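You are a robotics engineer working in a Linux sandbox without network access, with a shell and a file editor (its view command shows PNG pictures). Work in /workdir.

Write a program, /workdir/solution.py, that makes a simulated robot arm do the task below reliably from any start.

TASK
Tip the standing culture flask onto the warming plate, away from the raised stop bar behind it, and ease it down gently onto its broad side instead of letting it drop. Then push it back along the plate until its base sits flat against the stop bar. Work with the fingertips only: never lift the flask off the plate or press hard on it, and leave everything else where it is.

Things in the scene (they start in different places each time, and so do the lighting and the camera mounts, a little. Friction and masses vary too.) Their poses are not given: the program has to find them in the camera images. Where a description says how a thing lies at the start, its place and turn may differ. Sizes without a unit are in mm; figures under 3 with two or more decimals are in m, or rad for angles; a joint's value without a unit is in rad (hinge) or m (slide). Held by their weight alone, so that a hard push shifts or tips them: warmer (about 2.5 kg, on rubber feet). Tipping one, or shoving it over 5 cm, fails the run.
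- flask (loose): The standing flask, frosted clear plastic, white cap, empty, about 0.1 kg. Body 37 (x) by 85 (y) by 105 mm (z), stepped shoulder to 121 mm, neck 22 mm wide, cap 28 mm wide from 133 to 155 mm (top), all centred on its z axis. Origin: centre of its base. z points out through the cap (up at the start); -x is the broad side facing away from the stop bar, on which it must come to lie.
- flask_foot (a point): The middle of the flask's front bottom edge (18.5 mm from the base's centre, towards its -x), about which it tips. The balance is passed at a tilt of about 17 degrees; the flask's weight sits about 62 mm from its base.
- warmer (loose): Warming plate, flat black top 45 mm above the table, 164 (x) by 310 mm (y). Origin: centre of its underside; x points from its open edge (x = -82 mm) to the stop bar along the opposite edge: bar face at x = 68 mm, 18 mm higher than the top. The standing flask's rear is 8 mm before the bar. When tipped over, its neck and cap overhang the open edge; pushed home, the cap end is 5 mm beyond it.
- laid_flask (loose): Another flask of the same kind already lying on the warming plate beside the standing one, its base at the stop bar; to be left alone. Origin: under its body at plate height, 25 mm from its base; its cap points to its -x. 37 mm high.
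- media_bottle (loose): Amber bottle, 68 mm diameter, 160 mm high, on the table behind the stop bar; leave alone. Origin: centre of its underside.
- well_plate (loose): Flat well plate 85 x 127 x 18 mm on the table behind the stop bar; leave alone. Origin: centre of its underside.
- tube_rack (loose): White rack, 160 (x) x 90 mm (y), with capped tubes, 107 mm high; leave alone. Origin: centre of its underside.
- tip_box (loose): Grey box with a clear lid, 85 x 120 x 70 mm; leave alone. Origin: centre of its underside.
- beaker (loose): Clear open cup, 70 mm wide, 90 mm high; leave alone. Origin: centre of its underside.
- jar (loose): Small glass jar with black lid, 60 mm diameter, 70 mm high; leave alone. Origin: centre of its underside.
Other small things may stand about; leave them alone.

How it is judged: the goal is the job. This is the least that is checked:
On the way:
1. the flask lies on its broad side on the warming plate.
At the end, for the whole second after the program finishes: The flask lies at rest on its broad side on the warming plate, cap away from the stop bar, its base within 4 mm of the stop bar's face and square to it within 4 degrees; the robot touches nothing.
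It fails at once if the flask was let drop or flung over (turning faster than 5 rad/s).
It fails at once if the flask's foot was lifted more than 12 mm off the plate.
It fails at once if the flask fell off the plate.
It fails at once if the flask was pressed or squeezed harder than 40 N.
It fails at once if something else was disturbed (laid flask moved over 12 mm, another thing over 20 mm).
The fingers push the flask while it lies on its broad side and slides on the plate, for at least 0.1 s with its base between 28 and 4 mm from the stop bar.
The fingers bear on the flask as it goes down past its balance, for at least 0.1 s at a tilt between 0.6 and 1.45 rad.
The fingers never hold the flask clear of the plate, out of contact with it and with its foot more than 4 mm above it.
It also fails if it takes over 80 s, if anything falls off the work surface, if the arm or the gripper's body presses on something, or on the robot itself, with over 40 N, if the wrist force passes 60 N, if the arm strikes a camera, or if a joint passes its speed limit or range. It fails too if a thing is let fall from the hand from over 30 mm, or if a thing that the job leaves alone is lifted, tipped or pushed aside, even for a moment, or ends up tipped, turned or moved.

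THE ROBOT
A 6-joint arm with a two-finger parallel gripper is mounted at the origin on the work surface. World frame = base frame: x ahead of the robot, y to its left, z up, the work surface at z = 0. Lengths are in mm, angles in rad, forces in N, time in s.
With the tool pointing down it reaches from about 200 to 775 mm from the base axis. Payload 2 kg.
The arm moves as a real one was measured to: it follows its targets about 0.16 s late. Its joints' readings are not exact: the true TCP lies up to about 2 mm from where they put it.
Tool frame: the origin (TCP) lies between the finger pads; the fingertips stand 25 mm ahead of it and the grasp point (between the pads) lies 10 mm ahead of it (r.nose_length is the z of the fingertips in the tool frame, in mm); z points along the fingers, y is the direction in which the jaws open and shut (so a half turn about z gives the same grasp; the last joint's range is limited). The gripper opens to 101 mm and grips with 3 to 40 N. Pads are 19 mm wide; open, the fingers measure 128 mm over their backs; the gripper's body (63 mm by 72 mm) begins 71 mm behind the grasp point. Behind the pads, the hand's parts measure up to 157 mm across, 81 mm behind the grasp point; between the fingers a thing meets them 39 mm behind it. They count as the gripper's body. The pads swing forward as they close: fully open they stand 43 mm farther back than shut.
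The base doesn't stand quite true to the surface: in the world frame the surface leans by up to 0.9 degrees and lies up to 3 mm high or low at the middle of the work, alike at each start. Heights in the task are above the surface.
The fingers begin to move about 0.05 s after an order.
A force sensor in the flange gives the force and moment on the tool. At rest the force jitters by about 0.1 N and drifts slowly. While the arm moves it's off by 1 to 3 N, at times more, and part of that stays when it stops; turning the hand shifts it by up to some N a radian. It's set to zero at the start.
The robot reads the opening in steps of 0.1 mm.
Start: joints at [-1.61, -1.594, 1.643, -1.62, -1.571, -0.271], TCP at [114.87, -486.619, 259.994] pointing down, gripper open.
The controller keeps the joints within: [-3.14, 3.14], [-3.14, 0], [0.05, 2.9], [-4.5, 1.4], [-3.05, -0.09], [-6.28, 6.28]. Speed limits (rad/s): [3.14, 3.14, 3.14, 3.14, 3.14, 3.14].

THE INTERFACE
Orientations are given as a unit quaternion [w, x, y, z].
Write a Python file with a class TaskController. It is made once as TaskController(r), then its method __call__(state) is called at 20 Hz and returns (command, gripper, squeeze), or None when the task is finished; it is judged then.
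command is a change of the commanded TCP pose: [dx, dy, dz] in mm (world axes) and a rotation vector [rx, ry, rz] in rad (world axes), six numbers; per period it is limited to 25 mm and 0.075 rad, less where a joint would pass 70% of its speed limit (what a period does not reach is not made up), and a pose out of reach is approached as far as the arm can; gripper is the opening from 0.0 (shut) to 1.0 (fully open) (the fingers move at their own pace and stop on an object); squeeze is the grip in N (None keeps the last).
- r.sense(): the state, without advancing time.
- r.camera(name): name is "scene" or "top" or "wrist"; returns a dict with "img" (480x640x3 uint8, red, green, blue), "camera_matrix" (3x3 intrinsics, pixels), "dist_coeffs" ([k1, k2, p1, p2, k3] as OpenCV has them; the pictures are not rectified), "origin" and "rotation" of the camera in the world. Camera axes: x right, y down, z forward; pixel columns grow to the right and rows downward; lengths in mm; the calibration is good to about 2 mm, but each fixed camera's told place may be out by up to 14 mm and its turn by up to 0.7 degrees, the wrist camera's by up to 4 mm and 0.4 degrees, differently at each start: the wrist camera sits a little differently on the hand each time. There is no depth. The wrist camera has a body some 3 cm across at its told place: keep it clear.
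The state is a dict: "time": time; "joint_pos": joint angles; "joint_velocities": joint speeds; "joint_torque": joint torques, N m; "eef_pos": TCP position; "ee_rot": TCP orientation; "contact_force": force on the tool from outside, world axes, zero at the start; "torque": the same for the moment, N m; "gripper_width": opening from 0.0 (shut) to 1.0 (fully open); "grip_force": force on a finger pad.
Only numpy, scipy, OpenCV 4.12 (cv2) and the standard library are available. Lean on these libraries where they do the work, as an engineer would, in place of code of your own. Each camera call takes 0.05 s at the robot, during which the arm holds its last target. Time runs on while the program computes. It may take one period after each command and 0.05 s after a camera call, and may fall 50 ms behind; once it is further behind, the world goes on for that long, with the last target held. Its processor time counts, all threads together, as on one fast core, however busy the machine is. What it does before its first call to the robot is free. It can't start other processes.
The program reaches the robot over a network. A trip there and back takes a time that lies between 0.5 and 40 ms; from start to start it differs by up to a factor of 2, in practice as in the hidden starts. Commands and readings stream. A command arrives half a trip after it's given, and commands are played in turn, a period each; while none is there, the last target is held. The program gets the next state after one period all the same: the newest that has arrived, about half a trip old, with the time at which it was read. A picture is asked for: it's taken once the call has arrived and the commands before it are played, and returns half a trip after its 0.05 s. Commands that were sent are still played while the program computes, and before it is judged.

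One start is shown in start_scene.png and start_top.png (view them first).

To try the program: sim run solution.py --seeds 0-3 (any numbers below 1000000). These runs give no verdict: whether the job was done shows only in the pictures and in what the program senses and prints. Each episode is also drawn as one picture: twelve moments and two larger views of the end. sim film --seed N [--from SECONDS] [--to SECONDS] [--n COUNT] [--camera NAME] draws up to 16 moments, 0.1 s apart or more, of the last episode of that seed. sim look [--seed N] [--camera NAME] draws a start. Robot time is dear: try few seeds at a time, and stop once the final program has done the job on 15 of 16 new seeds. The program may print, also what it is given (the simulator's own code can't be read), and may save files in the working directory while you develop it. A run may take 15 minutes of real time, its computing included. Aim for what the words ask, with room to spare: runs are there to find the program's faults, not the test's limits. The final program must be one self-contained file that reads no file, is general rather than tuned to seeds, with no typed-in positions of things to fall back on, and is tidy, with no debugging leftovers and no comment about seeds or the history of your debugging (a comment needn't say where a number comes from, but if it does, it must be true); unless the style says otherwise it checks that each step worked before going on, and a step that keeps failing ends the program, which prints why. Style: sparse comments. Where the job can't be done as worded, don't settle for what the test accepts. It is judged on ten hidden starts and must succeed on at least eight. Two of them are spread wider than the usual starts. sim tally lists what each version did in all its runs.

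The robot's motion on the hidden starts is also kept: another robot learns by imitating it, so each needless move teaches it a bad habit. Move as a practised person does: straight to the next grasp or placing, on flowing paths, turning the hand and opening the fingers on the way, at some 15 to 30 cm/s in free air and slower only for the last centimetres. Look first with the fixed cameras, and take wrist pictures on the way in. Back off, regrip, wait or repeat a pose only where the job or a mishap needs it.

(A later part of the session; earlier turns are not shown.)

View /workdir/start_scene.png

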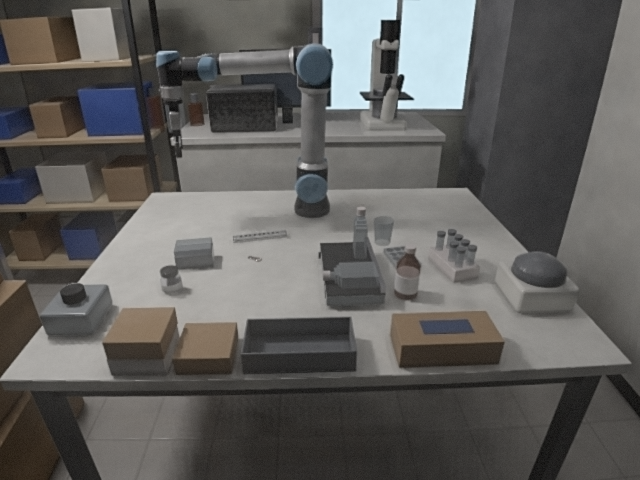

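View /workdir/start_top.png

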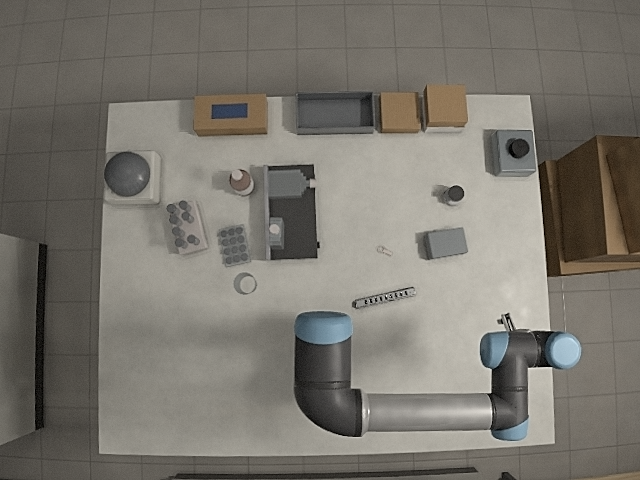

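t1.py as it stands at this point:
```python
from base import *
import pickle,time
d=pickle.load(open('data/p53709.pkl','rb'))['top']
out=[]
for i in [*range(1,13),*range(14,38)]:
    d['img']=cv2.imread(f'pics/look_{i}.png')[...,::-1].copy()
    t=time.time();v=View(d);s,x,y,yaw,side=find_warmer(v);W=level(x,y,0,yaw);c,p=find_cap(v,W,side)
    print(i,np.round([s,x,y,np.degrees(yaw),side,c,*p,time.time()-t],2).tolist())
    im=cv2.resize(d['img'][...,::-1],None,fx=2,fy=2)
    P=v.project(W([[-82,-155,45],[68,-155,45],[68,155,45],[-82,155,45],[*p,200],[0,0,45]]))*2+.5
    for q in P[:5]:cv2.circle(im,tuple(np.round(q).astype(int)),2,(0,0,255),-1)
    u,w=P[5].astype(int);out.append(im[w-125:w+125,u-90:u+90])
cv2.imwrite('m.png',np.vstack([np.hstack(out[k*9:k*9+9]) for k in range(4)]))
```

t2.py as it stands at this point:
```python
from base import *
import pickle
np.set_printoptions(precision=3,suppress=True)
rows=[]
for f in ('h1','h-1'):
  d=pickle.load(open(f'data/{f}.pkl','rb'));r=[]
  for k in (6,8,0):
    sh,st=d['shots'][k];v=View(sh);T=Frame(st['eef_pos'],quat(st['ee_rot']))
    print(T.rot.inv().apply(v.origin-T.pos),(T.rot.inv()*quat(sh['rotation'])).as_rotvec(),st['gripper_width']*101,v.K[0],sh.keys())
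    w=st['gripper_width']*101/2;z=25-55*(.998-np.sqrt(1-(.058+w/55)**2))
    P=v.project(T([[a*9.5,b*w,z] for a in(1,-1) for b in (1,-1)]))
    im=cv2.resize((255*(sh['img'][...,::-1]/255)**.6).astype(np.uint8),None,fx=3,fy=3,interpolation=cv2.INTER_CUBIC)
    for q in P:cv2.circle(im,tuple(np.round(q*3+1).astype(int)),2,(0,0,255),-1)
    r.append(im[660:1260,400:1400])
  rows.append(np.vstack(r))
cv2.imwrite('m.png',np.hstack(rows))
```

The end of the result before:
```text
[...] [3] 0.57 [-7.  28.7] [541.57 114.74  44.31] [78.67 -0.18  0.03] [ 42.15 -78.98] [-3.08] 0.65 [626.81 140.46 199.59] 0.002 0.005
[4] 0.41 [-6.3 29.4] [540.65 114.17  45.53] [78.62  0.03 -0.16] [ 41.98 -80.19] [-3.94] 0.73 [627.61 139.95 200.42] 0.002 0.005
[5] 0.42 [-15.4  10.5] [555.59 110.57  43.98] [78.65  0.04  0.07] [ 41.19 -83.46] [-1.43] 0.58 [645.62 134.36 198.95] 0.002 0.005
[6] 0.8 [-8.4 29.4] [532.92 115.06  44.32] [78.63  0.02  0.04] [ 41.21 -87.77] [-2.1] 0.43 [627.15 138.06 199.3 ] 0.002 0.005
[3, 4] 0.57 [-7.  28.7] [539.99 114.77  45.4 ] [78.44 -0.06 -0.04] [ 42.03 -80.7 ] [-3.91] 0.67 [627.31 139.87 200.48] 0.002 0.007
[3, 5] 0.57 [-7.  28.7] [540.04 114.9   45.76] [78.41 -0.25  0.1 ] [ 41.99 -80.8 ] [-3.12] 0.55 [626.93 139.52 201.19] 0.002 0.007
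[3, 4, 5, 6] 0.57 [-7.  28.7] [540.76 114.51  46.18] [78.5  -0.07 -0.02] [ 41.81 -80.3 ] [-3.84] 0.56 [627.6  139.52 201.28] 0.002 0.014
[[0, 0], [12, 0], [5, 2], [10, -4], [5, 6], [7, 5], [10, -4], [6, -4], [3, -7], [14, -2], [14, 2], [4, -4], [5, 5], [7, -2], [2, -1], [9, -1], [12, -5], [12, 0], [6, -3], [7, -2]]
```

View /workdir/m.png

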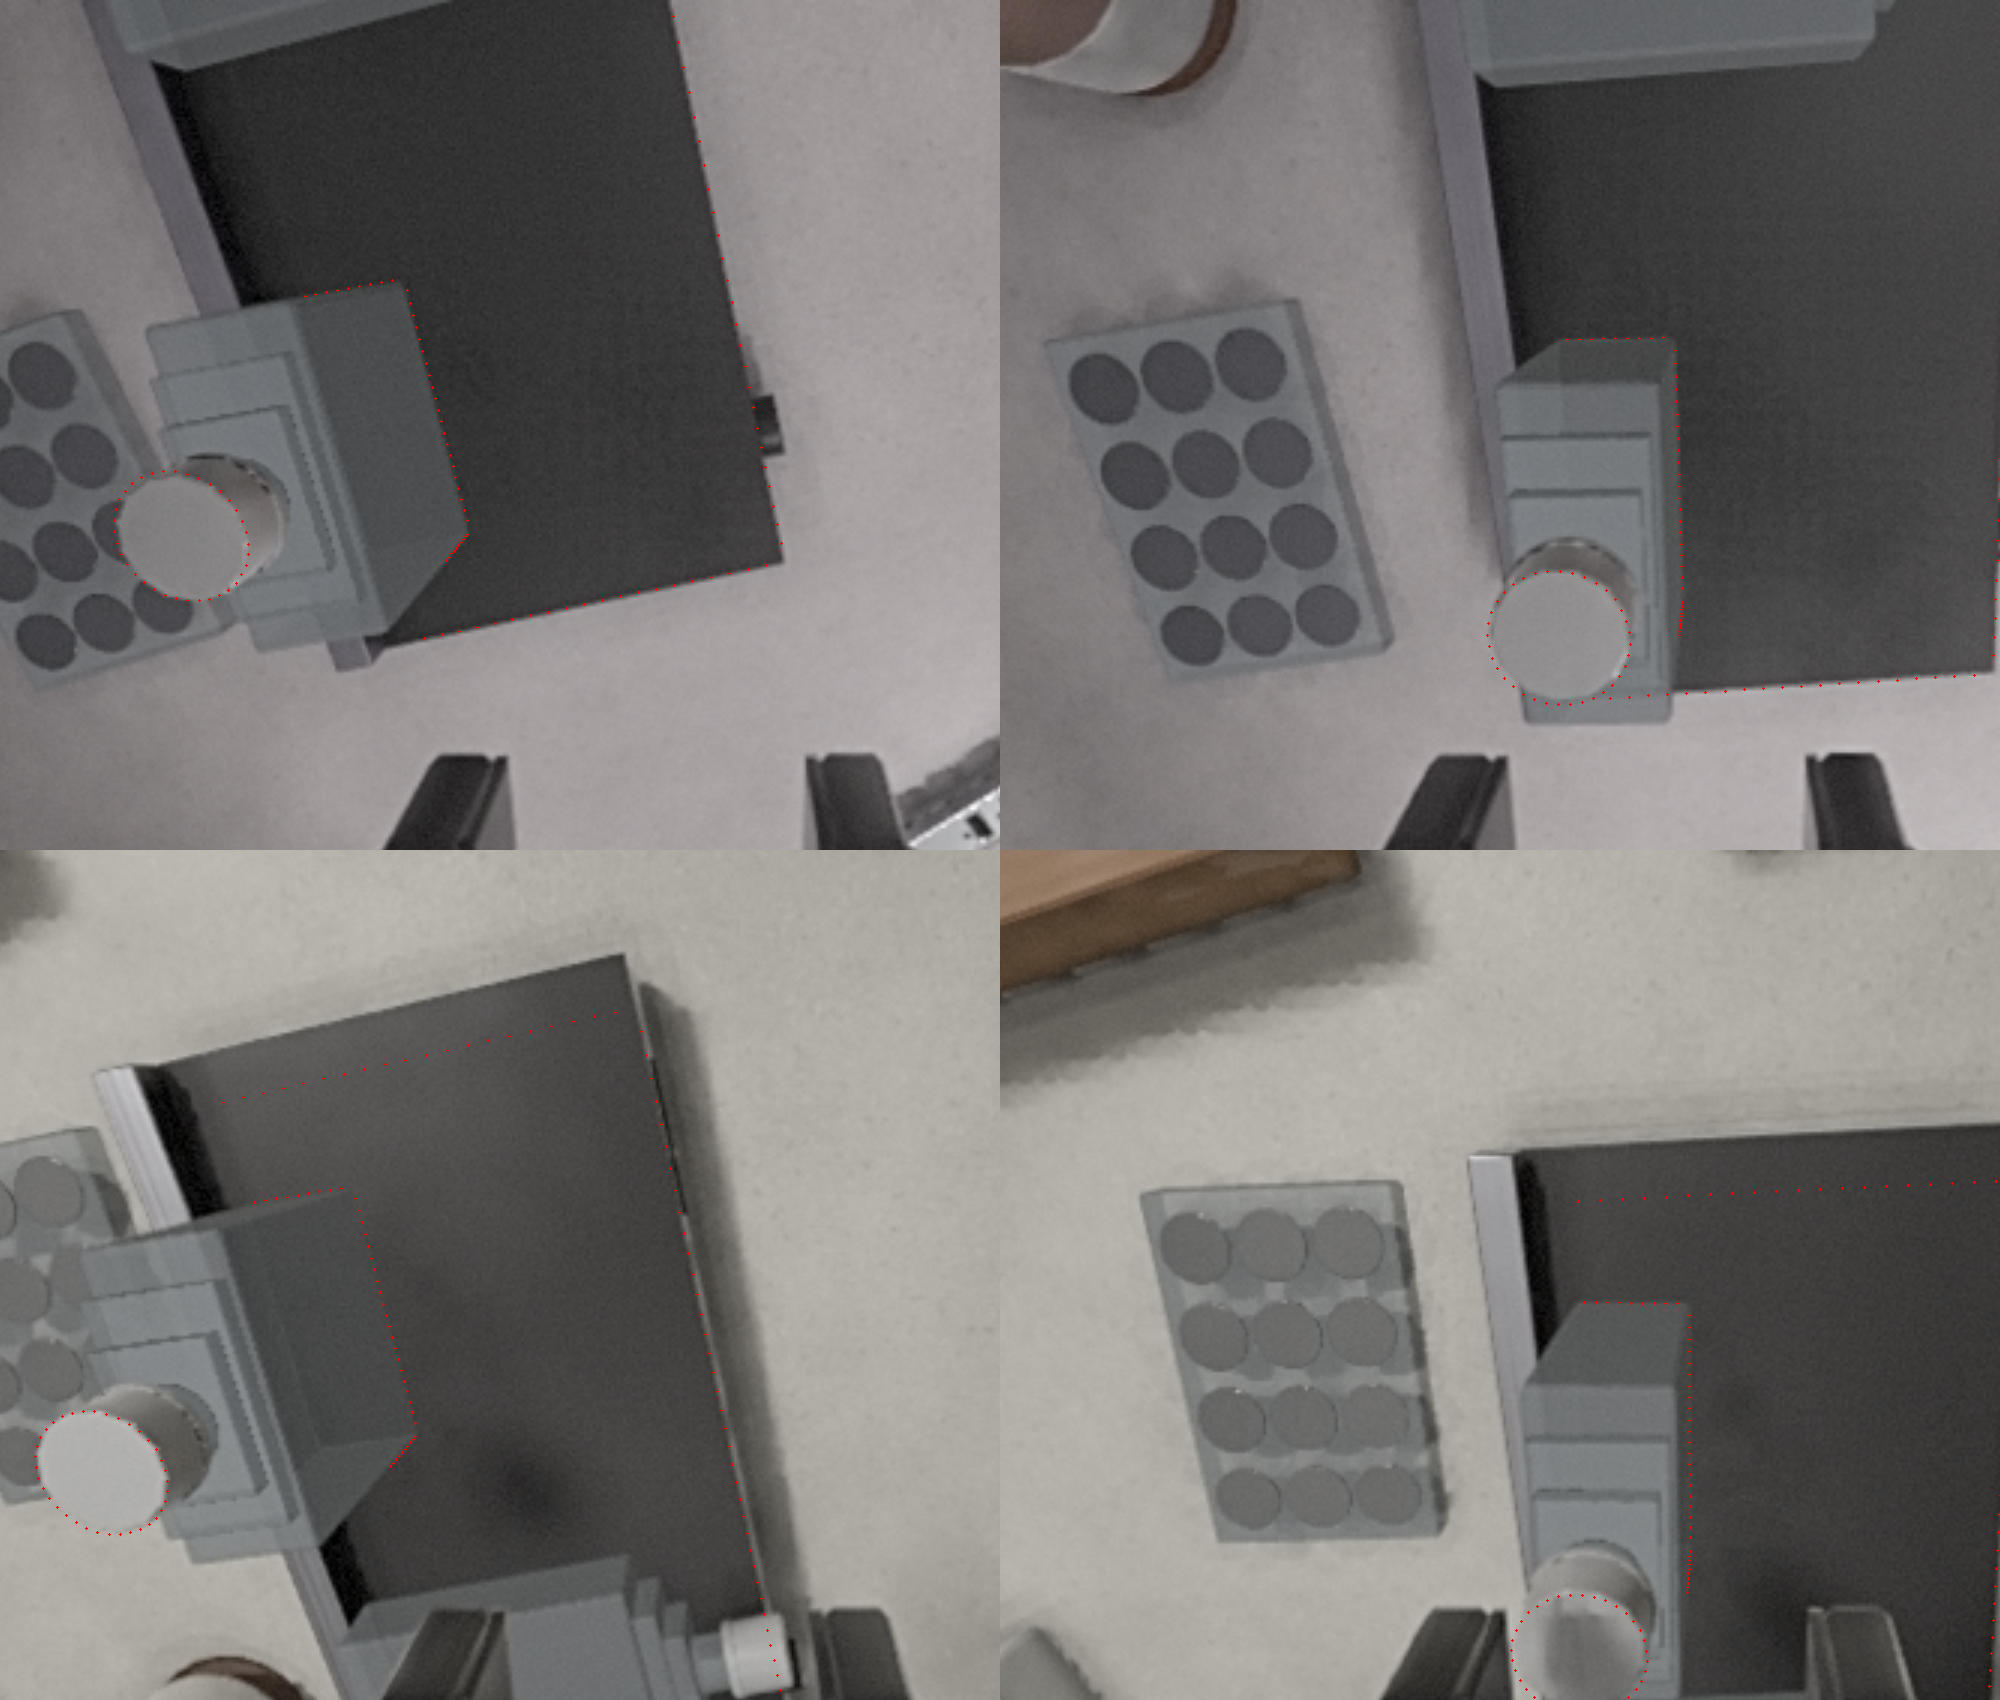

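```bash
cd /workdir; cat > solution.py <<'E'
"""Lay a culture flask down on the warming plate and push it home.

The open fingers straddle the cap without gripping it: the rear one tips the
flask, the front one lets it down and then pushes it against the stop bar.
"""
import cv2
import numpy as np
from scipy.interpolate import BPoly
from scipy.spatial.transform import Rotation

DT = 0.05
PLATE_Z, EDGE_X, BAR_X, HALF_LEN = 45.0, -82.0, 68.0, 155.0
HALF_T, HALF_W, BODY, HEIGHT, CAP_R = 18.5, 42.5, 105.0, 155.0, 14.0
STAND_X = BAR_X - 8.0 - HALF_T
MAX_OPEN, PAD_HALF, LINK, LINK_SHUT = 101.0, 9.5, 55.0, 3.2
SQUEEZE = 20.0

ENTRY_GAP = 10.0  # between each pad and the cap on the way in
OVERLAP = 13.0  # of the fingertips past the top of the cap
HAND_LEAN = np.radians(62)  # when the flask lies flat
LAST_TILT = np.radians(92.5)  # past flat, so that the pad comes free
PUSH_Z = 15.0  # above the plate, lower than the top of the bar
STEER_ARM = 110.0  # from the cap end to the point a sliding flask turns about
SEAT_FORCE, BUMP_FORCE = 4.0, 15.0
HOME_GAP, HOME_TURN = 2.5, np.radians(2.5)


class Failure(Exception):
    pass


class Frame:
    def __init__(self, pos=(0, 0, 0), rot=Rotation.identity()):
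        self.pos, self.rot = np.array(pos, float), rot

    def __call__(self, points):
        return np.asarray(points) @ self.rot.as_matrix().T + self.pos

    def __mul__(self, other):
        return Frame(self(other.pos), self.rot * other.rot)

    def inv(self):
        return Frame(-self.rot.inv().apply(self.pos), self.rot.inv())


def quat(wxyz):
    return Rotation.from_quat(np.roll(wxyz, -1))


def turn(angle):
    return Rotation.from_rotvec([0, 0, angle])


def lean(angle):
    return Rotation.from_rotvec([0, -angle, 0])


def ease(x, start=0.0, end=1.0):
    u = np.clip((x - start) / (end - start), 0, 1)
    return u * u * (3 - 2 * u)


def curve(controls):
    """A Bezier curve as a function of arc length, and its length."""
    points = BPoly(np.array(controls, float)[:, None], [0, 1])(np.linspace(0, 1, 300))
    arc = np.r_[0, np.cumsum(np.linalg.norm(np.diff(points, axis=0), axis=1))]
    return (lambda s: np.array([np.interp(s, arc, c) for c in points.T])), arc[-1]


def progress(marks, speeds):
    """Run from the first mark to the last, one value per period."""
    s = marks[0]
    while s < marks[-1]:
        s = min(marks[-1], s + DT * np.sqrt(np.interp(s, marks, np.square(speeds))))
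        yield s


# ---- vision ----

def outline(corners, spacing):
    """Close point pairs along a polyline whose brighter side is on the left."""
    pairs = []
    corners = np.array(corners, float)
    for a, b in zip(corners, corners[1:]):
        length = np.linalg.norm(b - a)
        at = np.linspace(a, b, int(length / spacing) + 2)[1:-1]
        pairs.append(np.stack([at, at + (b - a) / length], 1))
    return np.vstack(pairs)


PLATE_EDGES = outline([[BAR_X - 8, -HALF_LEN, 0], [EDGE_X, -HALF_LEN, 0],
                       [EDGE_X, HALF_LEN, 0], [BAR_X - 8, HALF_LEN, 0]], 6)
STANDING_EDGES = np.vstack([
    outline([[-HALF_T, HALF_W, 0], [-HALF_T, -HALF_W, 0], [HALF_T, -HALF_W, 0]], 5),
    outline([[HALF_T, HALF_W, BODY], [-HALF_T, HALF_W, BODY],
             [-HALF_T, -HALF_W, BODY], [HALF_T, -HALF_W, BODY]], 4),
    outline([[CAP_R * np.cos(a), CAP_R * np.sin(a), HEIGHT]
             for a in np.linspace(0, 2 * np.pi, 37)], 2)])
# Plate axes, origin at the flask's foot.
LYING_EDGES = np.vstack([
    outline([[-BODY, -HALF_W, 0], [0, -HALF_W, 0], [0, -HALF_W, 2 * HALF_T],
             [0, HALF_W, 2 * HALF_T], [-BODY, HALF_W, 2 * HALF_T]], 3),
    outline([[-BODY, -HALF_W, 2 * HALF_T], [0, -HALF_W, 2 * HALF_T]], 3),
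    outline([[-BODY, -CAP_R, 0], [-BODY, -HALF_W, 0]], 2)])


class View:
    def __init__(self, shot, mount_error=(0, 0, 0), hidden=None):
        grey = cv2.cvtColor(shot["img"], cv2.COLOR_RGB2GRAY).astype(np.float32)
        self.img = cv2.GaussianBlur(np.log(grey + 20), (0, 0), 0.8)
        self.matrix = np.asarray(shot["camera_matrix"], float)
        self.dist = np.asarray(shot["dist_coeffs"], float)
        self.from_world = (Frame(shot["origin"], quat(shot["rotation"])) * Frame(mount_error)).inv()
        self.clear = np.zeros_like(self.img)
        self.clear[4:-4, 4:-4] = 1
        if hidden is not None:
            cv2.fillConvexPoly(self.clear, cv2.convexHull(self.pixels(hidden).astype(np.int32)), 0)

    def pixels(self, local):
        zero = np.zeros(3)
        px = cv2.projectPoints(local.reshape(-1, 3), zero, zero, self.matrix, self.dist)[0]
        return px.reshape(*local.shape[:-1], 2)

    def project(self, points):
        return self.pixels(self.from_world(points))

    def plan(self, corner, size, step):
        """The picture resampled onto the level plane through `corner`."""
        axes = self.from_world.rot.as_matrix()[:, :2] * step
        to_plan = np.linalg.inv(np.column_stack([axes, self.from_world(corner)]))
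        maps = cv2.initUndistortRectifyMap(self.matrix, self.dist, to_plan, np.eye(3), size, cv2.CV_32FC1)
        return cv2.remap(self.img, *maps, cv2.INTER_LINEAR, borderMode=cv2.BORDER_REPLICATE)

    def edge_pixels(self, edges):
        px = self.project(edges)
        at, along = px[:, 0], px[:, 1] - px[:, 0]
        normal = along[:, ::-1] * [1, -1] / np.linalg.norm(along, axis=1, keepdims=True)
        return at, normal

    def sees(self, px):
        return cv2.remap(self.clear, px.astype(np.float32), None, cv2.INTER_NEAREST) > 0

    def contrast(self, px, normal):
        """Edge strength; a reversed edge counts for less, as glare can cause one."""
        left, right = (cv2.remap(self.img, (px + n).astype(np.float32), None, cv2.INTER_CUBIC)
                       for n in (normal, -normal))
        return np.maximum(left - right, 0.4 * (right - left)) * self.sees(px)


def fit_edges(view, model, guess, spread, reaches):
    """Fit model(p) to the picture's edges; returns p and the share of edges that agree."""
    p, spread = np.array(guess, float), np.array(spread, float)
    for reach in reaches:
        at, normal = view.edge_pixels(model(p))
        offsets = np.arange(-reach, reach + 0.1, 0.25)
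        strength = view.contrast(at + offsets[:, None, None] * normal, normal)
        miss = offsets[strength.argmax(0)]
        seen = view.sees(at[None])[0]
        found = seen & (strength.max(0) > 0.02) & (np.abs(miss) < reach)
        moved = view.project(np.array([model(p + 1e-3 * d)[:, 0] for d in np.diag(spread)]))
        jac, miss = 1e3 * ((moved - at) * normal).sum(2).T[found], miss[found]
        step = np.zeros(len(p))
        for scale in np.geomspace(reach, 1.2, 8):
            weighted = jac.T / (1 + ((miss - jac @ step) / scale) ** 2) ** 2
            step = np.linalg.solve(weighted @ jac + 2 * np.eye(len(p)),
                                   weighted @ miss - 2 * (p - guess) / spread)
        p += step * spread
    return p, np.sum(np.abs(miss - jac @ step) < 1.2) / max(seen.sum(), 30)


def best_shift(view, edges, shifts):
    """The shift of the edge model that meets the most contrast."""
    _, normal = view.edge_pixels(edges)
    strength = view.contrast(view.project(edges[:, 0] + shifts[:, None]), 1.5 * normal)
    return shifts[np.tanh(strength / 0.12).sum(1).argmax()]


def grid(xs, ys):
    return np.stack(np.meshgrid(xs, ys, [0.0]), -1).reshape(-1, 3)


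def warmer_template(side, yaw, step):
    """The dark plate from above, with the standing flask towards y = side."""
    half = int(212 / step)
    gx, gy = np.meshgrid(*[np.arange(-half, half + 1, dtype=np.float32) * step] * 2)
    c, s = np.float32([np.cos(yaw), np.sin(yaw)])
    x, y = c * gx + s * gy, (c * gy - s * gx) * side

    def box(x0, x1, y0, y1):
        return np.clip(np.minimum.reduce([x - x0, x1 - x, y - y0, y1 - y]) / step + 0.5, 0, 1)

    dark = (box(EDGE_X, BAR_X, -HALF_LEN, HALF_LEN) + 0.3 * box(BAR_X, -EDGE_X, -HALF_LEN, HALF_LEN)
            - 0.55 * (box(-48, BAR_X, -120, -35) + box(23, BAR_X, 30, 115)))
    support = box(EDGE_X - 25, 25 - EDGE_X, -HALF_LEN - 25, HALF_LEN + 25)
    return support * dark.sum() / support.sum() - dark, support > 0.5


def match_warmer(view, corner, size, step, sides, yaws):
    img = view.plan([*corner, PLATE_Z], size, step)
    matches = []
    for side in sides:
        for yaw in yaws:
            template, support = warmer_template(side, yaw, step)
            n = len(template)
            u, v = cv2.minMaxLoc(cv2.matchTemplate(img, template, cv2.TM_CCORR))[3]
            score = np.corrcoef(img[v:v + n, u:u + n][support], template[support])[0, 1]
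            matches.append((score, *(corner + (np.array([u, v]) + n // 2) * step), yaw, side))
    return max(matches)


def nudged(frame, p):
    return frame * Frame(p[:3], turn(p[3]))


def locate_standing(view, plate, flask_y, reach):
    """Refine the plate's frame and find the standing flask on it."""
    p, _ = fit_edges(view, lambda p: nudged(plate, p)(PLATE_EDGES),
                     np.zeros(4), [15, 15, 0.1, 0.03], (reach, reach / 3))
    plate = nudged(plate, p)
    start = np.array([STAND_X, flask_y, 0])
    shifts = plate.rot.apply(grid(np.arange(-3, 3.1, 1.5), np.arange(-45, 45.1, 1.5)))
    start += plate.rot.inv().apply(best_shift(view, plate(STANDING_EDGES + start), shifts))

    def frames(p):
        top = nudged(plate, p) * Frame(rot=Rotation.from_rotvec([p[4], p[5], 0]))
        return top, top * Frame([p[6], p[7], 0], turn(p[8]))

    def model(p):
        top, flask = frames(p)
        return np.vstack([top(PLATE_EDGES), flask(STANDING_EDGES)])

    p, _ = fit_edges(view, model, [0, 0, 0, 0, 0, 0, *start],
                     [8, 8, 3, 0.03, 0.006, 0.006, 2, 8, 0.08], (6, 4, 3))
    top, flask = frames(p)
    _, agree = fit_edges(view, lambda p: flask(STANDING_EDGES + p), np.zeros(3), [0.1] * 3, (4,))
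    return top, flask, agree


def survey(view):
    """Rough frames of the plate's top and of the flask, from the overhead camera."""
    _, x, y, yaw, _ = match_warmer(view, (50, -600), (115, 150), 8, (1,), np.radians(np.arange(0, 180, 6)))
    near = view, (x - 240, y - 240), (161, 161), 3
    *_, yaw, side = match_warmer(*near, (-1, 1), (yaw, yaw + np.pi))
    score, x, y, yaw, _ = match_warmer(*near, (side,), yaw + np.radians(np.arange(-6, 7, 2)))
    if score < 0.45:
        raise Failure("the warming plate is not to be seen from above")
    return locate_standing(view, Frame([x, y, PLATE_Z], turn(yaw)), side * HALF_LEN / 2, 6)[:2]


def locate_lying(view, plate, expected):
    """The lying flask's foot (x, y, turn) on the plate, and how well the picture agrees."""
    def model(p):
        return (plate * Frame([p[0], p[1], p[3]], turn(p[2])))(LYING_EDGES)

    start = np.r_[expected, 0]
    shifts = plate.rot.apply(grid(np.arange(-16, 17, 2), np.arange(-8, 9, 1)))
    start[:2] += plate.rot.inv().apply(best_shift(view, model(start), shifts))[:2]
    p, agree = fit_edges(view, model, start, [8, 8, 0.06, 2], (8, 5, 4))
    return p[:3], agree


# ---- motion ----

class TaskController:
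    def __init__(self, r):
        self.r = r
        self.state = self.target = self.camera_from_tool = self.hand_down = None
        self.opening = MAX_OPEN
        self.mount_error = np.zeros(3)
        self.steps = self.run()

    def __call__(self, state):
        self.state = state
        try:
            return next(self.steps, None)
        except Failure as reason:
            print("Stopped:", reason)
            return None

    def run(self):
        self.target = Frame(self.state["eef_pos"], quat(self.state["ee_rot"]))
        plate, flask = survey(View(self.r.camera("top")))
        self.calibrate_wrist_camera()
        plate, flask = yield from self.straddle_cap(plate, flask)
        foot = flask * Frame([-HALF_T, 0, 0])
        yield from self.lay_down(foot)

        on_plate = plate.inv() * foot
        lying = self.check_lying(plate, [*on_plate.pos[:2], on_plate.rot.as_rotvec()[2]])
        for _ in range(3):
            expected, seated = yield from self.push_home(plate, lying)
            yield from self.withdraw(plate)
            lying = self.check_lying(plate, expected)
            gap, skew = BAR_X - lying[0], lying[2]
            outcome = f"base {gap:.1f} mm from the bar, {np.degrees(skew):.1f} degrees off square"
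            if (seated or gap < HOME_GAP) and abs(skew) < HOME_TURN:
                print("Done:", outcome)
                return
        raise Failure("the flask will not seat: " + outcome)

    def tip_z(self, opening):
        reach = np.sqrt(LINK ** 2 - (LINK_SHUT + np.array([0, opening / 2])) ** 2)
        return self.r.nose_length - reach[0] + reach[1]

    def front_tip(self, opening):
        return np.array([0, opening / 2, self.tip_z(opening)])

    def command(self, pose, opening):
        if np.linalg.norm(self.state["contact_force"]) > 2.5 * BUMP_FORCE:
            raise Failure("the hand is pressing on something")
        move = np.r_[pose.pos - self.target.pos, (pose.rot * self.target.rot.inv()).as_rotvec()]
        self.target, self.opening = pose, opening
        return move, opening / MAX_OPEN, SQUEEZE

    def check_free(self, doing):
        if np.linalg.norm(self.state["contact_force"]) > BUMP_FORCE:
            raise Failure("the hand met something while " + doing)

    def calibrate_wrist_camera(self):
        """Find how the camera sits on the hand from where it sees the fingertips."""
        view = View(self.r.camera("wrist"))
        _, y, z = self.front_tip(self.state["gripper_width"] * MAX_OPEN)
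        corners = np.array([[-PAD_HALF + 2, y, z], [PAD_HALF, y, z], [PAD_HALF, y + 11, z]])
        tips = np.vstack([outline(corners, 1), outline(corners[::-1] * [1, -1, 1], 1)])
        error, agree = fit_edges(view, lambda p: self.target(tips - p), np.zeros(3), [3, 3, 3], (14, 6, 3))
        self.camera_from_tool = view.from_world * self.target
        if agree > 0.7 and np.abs(error).max() < 7:
            self.mount_error = self.camera_from_tool.rot.apply(error)

    def wrist_view(self):
        _, y, z = self.front_tip(self.opening)
        hand = np.array([[PAD_HALF + 3, y + 15, z], [15, y + 35, z - 45], [-30, y + 45, z - 80]])
        hand = self.camera_from_tool(np.vstack([hand, hand * [1, -1, 1]]))
        return View(self.r.camera("wrist"), self.mount_error, hand)

    def check_lying(self, plate, expected):
        for _ in range(3):
            lying, agree = locate_lying(self.wrist_view(), plate, expected)
            if agree > 0.4:
                return lying
        raise Failure("the flask is not seen lying on the plate")

    def cradle_pose(self, foot, tilt):
        """Hand pose and opening that keep the cap loosely between the pads at a tilt."""
        hand_lean = HAND_LEAN * min(tilt / (np.pi / 2), 1)
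        askew = tilt - hand_lean
        # The play is taken up before the balance, so the flask has no room to fall.
        front_gap = ENTRY_GAP * (1 - ease(tilt, 0, 0.24))
        rear_gap = np.interp(tilt, [0, 0.18, 0.6, 1.45], [ENTRY_GAP, 2.5, 2.5, 21])
        opening = (2 * CAP_R + OVERLAP * np.sin(askew)) / np.cos(askew) + front_gap + rear_gap
        rim = Frame(lean(tilt).apply([HALF_T - CAP_R, 0, HEIGHT]), lean(hand_lean) * self.hand_down)
        return foot * rim * Frame([0, front_gap, OVERLAP] - self.front_tip(opening)), opening

    def straddle_cap(self, plate, flask):
        """One arc from the start down over the cap, corrected by a wrist picture on the way."""
        self.hand_down = Rotation.from_matrix([[0, -1, 0], [-1, 0, 0], [0, 0, -1]])
        start = self.target
        goal, opening = self.cradle_pose(flask * Frame([-HALF_T, 0, 0]), 0)
        path, length = curve([start.pos, (start.pos + goal.pos) / 2 + [0, 0, 45],
                              goal.pos + [0, 0, 125], goal.pos])
        swing = (goal.rot * start.rot.inv()).as_rotvec()
        flask_y = plate.inv()(flask.pos)[1]
        seen_at, looks, shift, twist = None, 0, np.zeros(3), np.zeros(3)
        for s in progress([0, 60, length - 220, length - 110, length - 25, length],
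                          [30, 290, 290, 170, 80, 25]):
            if seen_at is None and (np.linalg.norm((self.state["eef_pos"] - goal.pos)[:2]) < 105
                                    or s > length - 100):
                plate_seen, flask, agree = locate_standing(self.wrist_view(), plate, flask_y, 36)
                looks += 1
                if agree > 0.45:
                    true_goal, _ = self.cradle_pose(flask * Frame([-HALF_T, 0, 0]), 0)
                    shift, twist = true_goal.pos - goal.pos, (true_goal.rot * goal.rot.inv()).as_rotvec()
                    seen_at = s
                elif looks == 4:
                    raise Failure("the wrist camera does not find the standing flask")
            blend = 0 if seen_at is None else ease(s, seen_at, length - 28)
            rot = Rotation.from_rotvec(swing * ease(s, 0, length - 60) + twist * blend) * start.rot
            self.check_free("reaching for the cap")
            yield self.command(Frame(path(s) + shift * blend, rot), opening)
        return plate_seen, flask

    def lay_down(self, foot):
        for tilt in progress([0, 0.08, 0.38, 0.7, 1.2, 1.5, LAST_TILT], [0.1, 0.42, 0.42, 0.85, 0.85, 0.22, 0.18]):
            self.check_free("laying the flask down")
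            yield self.command(*self.cradle_pose(foot, tilt))

    def push_pose(self, plate, tip, yaw):
        hand = Frame(tip, turn(yaw) * lean(HAND_LEAN) * self.hand_down)
        return plate * hand * Frame(-self.front_tip(self.opening))

    def push_home(self, plate, lying):
        """Push the cap end with the front fingertip, steering the flask square on the way."""
        x, y, skew = lying
        travel = BAR_X - x
        steering = max(travel - 8, 4)

        def course(s):
            u = np.clip(s / steering, 0, 1)
            yaw = skew * (1 - u)
            pivot_y = y + skew * (STEER_ARM - HEIGHT + steering * (u - u * u / 2))
            return np.array([x - HEIGHT + s, pivot_y - STEER_ARM * yaw, PUSH_Z]), yaw

        def resistance():
            return -plate.rot.inv().apply(self.state["contact_force"])[0]

        tip = (plate.inv() * self.target)(self.front_tip(self.opening))
        ready, _ = course(-5)
        behind = ready - [8, 0, 0]
        path, length = curve([tip, [min(behind[0], tip[0]), tip[1], min(tip[2], PUSH_Z)], behind, ready])
        start = self.target.rot
        twist = (self.push_pose(plate, ready, skew).rot * start.inv()).as_rotvec()
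        for s in progress([0, length / 2, length], [35, 80, 40]):
            hand = Frame(plate(path(s)), Rotation.from_rotvec(twist * ease(s, 0, length)) * start)
            self.check_free("moving behind the cap")
            yield self.command(hand * Frame(-self.front_tip(self.opening)), self.opening)

        forces, seated = [resistance()], False
        slow_from = max(travel - 4, -3)
        for s in progress([-5, (slow_from - 5) / 2, slow_from, slow_from + 13],
                          [min(40, 10 + travel), min(70, 10 + 2 * travel), 9, 9]):
            forces.append(resistance())
            if forces[-1] - np.median(forces[-14:]) > SEAT_FORCE and s > slow_from - 3:
                seated = True
                break
            self.check_free("pushing the flask")
            yield self.command(self.push_pose(plate, *course(s)), self.opening)
        return [BAR_X, course(s)[0][1], 0], seated

    def withdraw(self, plate):
        start = self.target
        path, length = curve(plate.rot.apply([[0, 0, 0], [-14, 0, 0], [-24, 0, 20]]))
        for s in progress([0, length / 2, length], [40, 130, 20]):
            yield self.command(Frame(start.pos + path(s), start.rot), self.opening)
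E
cat > hook.py <<'E'

import pickle as _pk
_LOG={'shots':[],'st':[],'calls':[]}
_ls,_ll=locate_standing,locate_lying
def _fr(f): return (f.pos,f.rot.as_rotvec())
def locate_standing(view,plate,y,reach):
    o=_ls(view,plate,y,reach);rel=o[0].inv()*o[1]
    _LOG['calls'].append(('s',len(_LOG['shots'])-1,_fr(plate),y,reach,_fr(o[0]),_fr(o[1])))
    print('stand',o[0].pos.round(1),np.degrees(o[0].rot.as_euler('zyx')).round(1),rel.pos.round(1),np.degrees(rel.rot.as_rotvec()[2]).round(1),'agree',round(o[2],2));return o
def locate_lying(view,plate,e):
    o=_ll(view,plate,e)
    _LOG['calls'].append(('l',len(_LOG['shots'])-1,_fr(plate),e,o[0]))
    print('lying exp',(np.array(e)*[1,1,57.3]).round(1),'got',(o[0]*[1,1,57.3]).round(1),'agree',round(o[-1],2));return o
class _R:
    def __init__(s,r,c): s.r=r;s.c=c;s.nose_length=r.nose_length
    def camera(s,n):
        d=s.r.camera(n);_LOG['shots'].append((d,s.c.state,s.c.opening));return d
_TC=TaskController
class TaskController(_TC):
    def __init__(s,r):
        for v in _LOG.values():
            if isinstance(v,list): v.clear()
        super().__init__(_R(r,s))
    def __call__(s,st):
        o=super().__call__(st);g=s.steps.gi_yieldfrom
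        _LOG['st'].append((st,s.target.pos,s.opening,g.__name__ if g else ''))
        if o is None:
            _LOG['mount']=s.mount_error;_LOG['cft']=_fr(s.camera_from_tool)
            k=int(abs(_LOG['shots'][0][0]['origin'][0]*1e4))%100000
            print('log',k,'mount',s.mount_error.round(1),'t',round(st['time'],2));_pk.dump(_LOG,open(f'data/r{k}.pkl','wb'))
        return o
E
cat > t4.py <<'E'
from solution import *
import pickle,time,solution
np.set_printoptions(precision=2,suppress=True,linewidth=200)
D=pickle.load(open('data/p53709.pkl','rb'));d=D['top']
for i in [*range(1,13),*range(14,38)]:
    d['img']=cv2.imread(f'pics/look_{i}.png')[...,::-1].copy()
    t=time.process_time();P,F=survey(View(d));r=P.inv()*F
    print(i,P.pos,np.degrees(P.rot.as_rotvec()[2:]),r.pos,np.degrees(r.rot.as_rotvec()[2:]),round(time.process_time()-t,3))
class R:
    nose_length=25
    def camera(s,n):return D['wrist']
E=[]
for i in range(38,58):
    D['wrist']['img']=cv2.imread(f'pics/look_{i}.png')[...,::-1].copy()
    c=TaskController(R());c.state=D['st'];c.target=Frame(c.state['eef_pos'],quat(c.state['ee_rot']));c.calibrate_wrist_camera();E.append(c.mount_error)
print(np.array(E).T,np.mean(E,0),np.std(E,0))
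for f in ('h1','h-1'):
    h=pickle.load(open(f'data/{f}.pkl','rb'));P,F=survey(View(h['top']));D['wrist']=h['shots'][0][0];c.calibrate_wrist_camera();c.opening=50;print(F.pos,c.mount_error)
    for k in (2,3,4,5):
        D['wrist']=h['shots'][k][0];t=time.process_time();p,fl,a=locate_standing(c.wrist_view(),P,P.inv()(F.pos)[1],36);r=p.inv()*fl
        print(k,p.pos,np.degrees(p.rot.as_euler('zyx')),r.pos,np.degrees(r.rot.as_rotvec()[2:]),fl([0,0,155]),round(a,2),round(time.process_time()-t,3))
E
python3 t4.py
```

```text
1 [587.72  57.76  42.3 ] [76.34] [38.8 78.2  0. ] [-3.43] 0.054
2 [604.43 -18.16  43.47] [90.32] [42.42 68.92  0.  ] [-1.95] 0.048
3 [550.29 -77.35  43.  ] [76.22] [39.8  77.81  0.  ] [-1.5] 0.06
4 [530.2  -43.71  44.21] [83.53] [ 40.67 -75.82   0.  ] [-2.59] 0.055
5 [463.84  79.23  43.3 ] [84.88] [ 41.28 -69.2    0.  ] [-2.7] 0.048
6 [582.09 127.94  44.6 ] [79.12] [ 48.   120.32   0.  ] [9.76] 0.045
7 [537.92 108.52  44.36] [95.81] [ 37.59 -74.76   0.  ] [0.86] 0.048
8 [607.36   2.15  42.53] [98.74] [ 38.05 -65.13   0.  ] [2.02] 0.049
9 [601.15 -49.97  43.02] [77.53] [39.76 90.56 -0.  ] [2.44] 0.056
10 [511.71  -8.78  42.49] [75.82] [ 39.48 -62.78  -0.  ] [-1.85] 0.051
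11 [482.58 167.38  43.62] [79.41] [38.27 83.05  0.  ] [-2.66] 0.052
12 [584.39 128.07  43.36] [82.64] [40.3  88.67  0.  ] [-3.72] 0.052
14 [526.78 -85.72  43.93] [98.26] [ 39.55 -72.13   0.  ] [1.12] 0.051
15 [574.98 145.37  42.62] [75.27] [ 39.66 -82.85   0.  ] [-1.68] 0.05
16 [ 596.4 -128.9   42.9] [85.96] [39.88 81.17 -0.  ] [2.5] 0.052
17 [505.1   30.14  44.67] [84.28] [ 42.19 -75.1    0.  ] [0.59] 0.051
18 [471.03 -35.46  42.64] [75.62] [ 40.84 -70.16   0.  ] [1.06] 0.05
19 [560.5  -10.7   42.56] [76.45] [ 38.18 -69.51   0.  ] [1.82] 0.051
20 [506.1   92.44  42.88] [89.91] [ 37.68 -80.31   0.  ] [4.05] 0.051
21 [547.7  110.72  45.53] [81.11] [ 49.81 -69.44   0.  ] [-3.1] 0.051
22 [618.15  -4.16  46.02] [94.25] [ 42.33 -66.6    0.  ] [2.94] 0.053
23 [511.64 145.35  42.7 ] [76.69] [39.36 75.63  0.  ] [-1.7] 0.05
24 [579.96  59.8   43.34] [88.01] [40.96 83.14  0.  ] [-3.08] 0.051
25 [590.34 -98.36  43.81] [86.94] [38.72 68.42  0.  ] [2.] 0.049
26 [ 477.19 -145.88   42.63] [93.92] [ 38.2  -68.84   0.  ] [-2.24] 0.053
27 [576.26  -3.74  42.71] [82.83] [39.01 85.54  0.  ] [-1.88] 0.051
28 [502.87 152.5   42.82] [75.07] [39.66 81.03 -0.  ] [3.55] 0.056
29 [586.7  -67.49  45.06] [83.65] [44.02 71.78  0.  ] [0.07] 0.053
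30 [576.72  47.1   44.29] [93.34] [ 39.91 -68.46   0.  ] [-0.88] 0.054
31 [551.24 -72.61  42.65] [87.54] [36.62 72.65  0.  ] [-2.83] 0.049
32 [624.65 118.03  46.2 ] [85.6] [ 42.47 -63.82   0.  ] [0.15] 0.051
33 [519.53 125.34  46.69] [80.5] [40.91 81.18  0.  ] [0.39] 0.047
34 [503.67  89.18  43.67] [92.4] [ 37.31 -70.77   0.  ] [3.62] 0.053
35 [574.07 -92.18  45.71] [103.15] [ 40.67 -85.75   0.  ] [2.88] 0.049
36 [547.48  62.15  45.1 ] [85.9] [37.98 68.04  0.  ] [2.76] 0.048
37 [537.49  96.14  43.28] [96.07] [42.06 66.02  0.  ] [-3.62] 0.048
[[ 1.9  -0.78  0.72 -0.8   1.54 -0.68 -0.46 -0.45 -0.59 -2.21 -2.48  0.51 -0.36 -0.31  1.32  0.09 -2.02 -0.54  0.61  0.13]
 [-0.32  0.87 -0.68  2.1  -1.46 -2.02  1.88  1.74  3.92  1.14 -0.34  1.49 -2.24  1.05  0.38  0.92  2.33  0.93  1.51  1.26]
 [-1.05  5.48  2.54  3.4   4.67  0.21  2.89 -0.28  6.29  3.32  2.69 -0.55 -1.49  0.76 -0.38  5.08  1.38  5.32  2.83  1.91]] [-0.24  0.72  2.25] [1.14 1.49 2.31]
[475.48   0.68  43.2 ] [-0.83  0.78 -0.68]
2 [551.81 -54.93  39.7 ] [78.5   0.09  0.45] [42.25 77.6   0.  ] [-2.88] [484.45   0.72 195.25] 0.79 0.022
3 [552.35 -55.59  41.47] [78.49 -0.28  0.42] [41.29 76.35  0.  ] [-3.2] [485.03  -1.02 196.55] 0.91 0.02
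4 [552.24 -56.2   40.08] [78.55 -0.16  0.22] [41.67 76.45  0.  ] [-2.99] [485.16  -0.78 195.12] 0.8 0.021
5 [552.1  -56.72  39.74] [78.6  -0.2   0.13] [41.69 76.2   0.  ] [-2.9] [485.12  -1.13 194.63] 0.92 0.02
[661.43 152.55  46.43] [-1.01  0.64  3.46]
2 [552.62 113.13  41.77] [78.73  0.04  0.13] [ 43.31 -65.2    0.  ] [-3.39] [625.14 142.51 196.78] 0.72 0.018
3 [553.48 113.65  41.27] [78.65 -0.1  -0.02] [ 42.23 -65.28   0.  ] [-3.56] [625.53 142.26 196.38] 0.79 0.018
4 [553.67 112.99  45.02] [78.68  0.13 -0.06] [ 41.17 -65.66   0.  ] [-3.42] [626.47 140.63 199.83] 0.8 0.018
5 [554.27 113.09  44.95] [78.63  0.18 -0.06] [ 41.07 -65.34   0.  ] [-3.17] [626.92 140.65 199.69] 0.7 0.017
```

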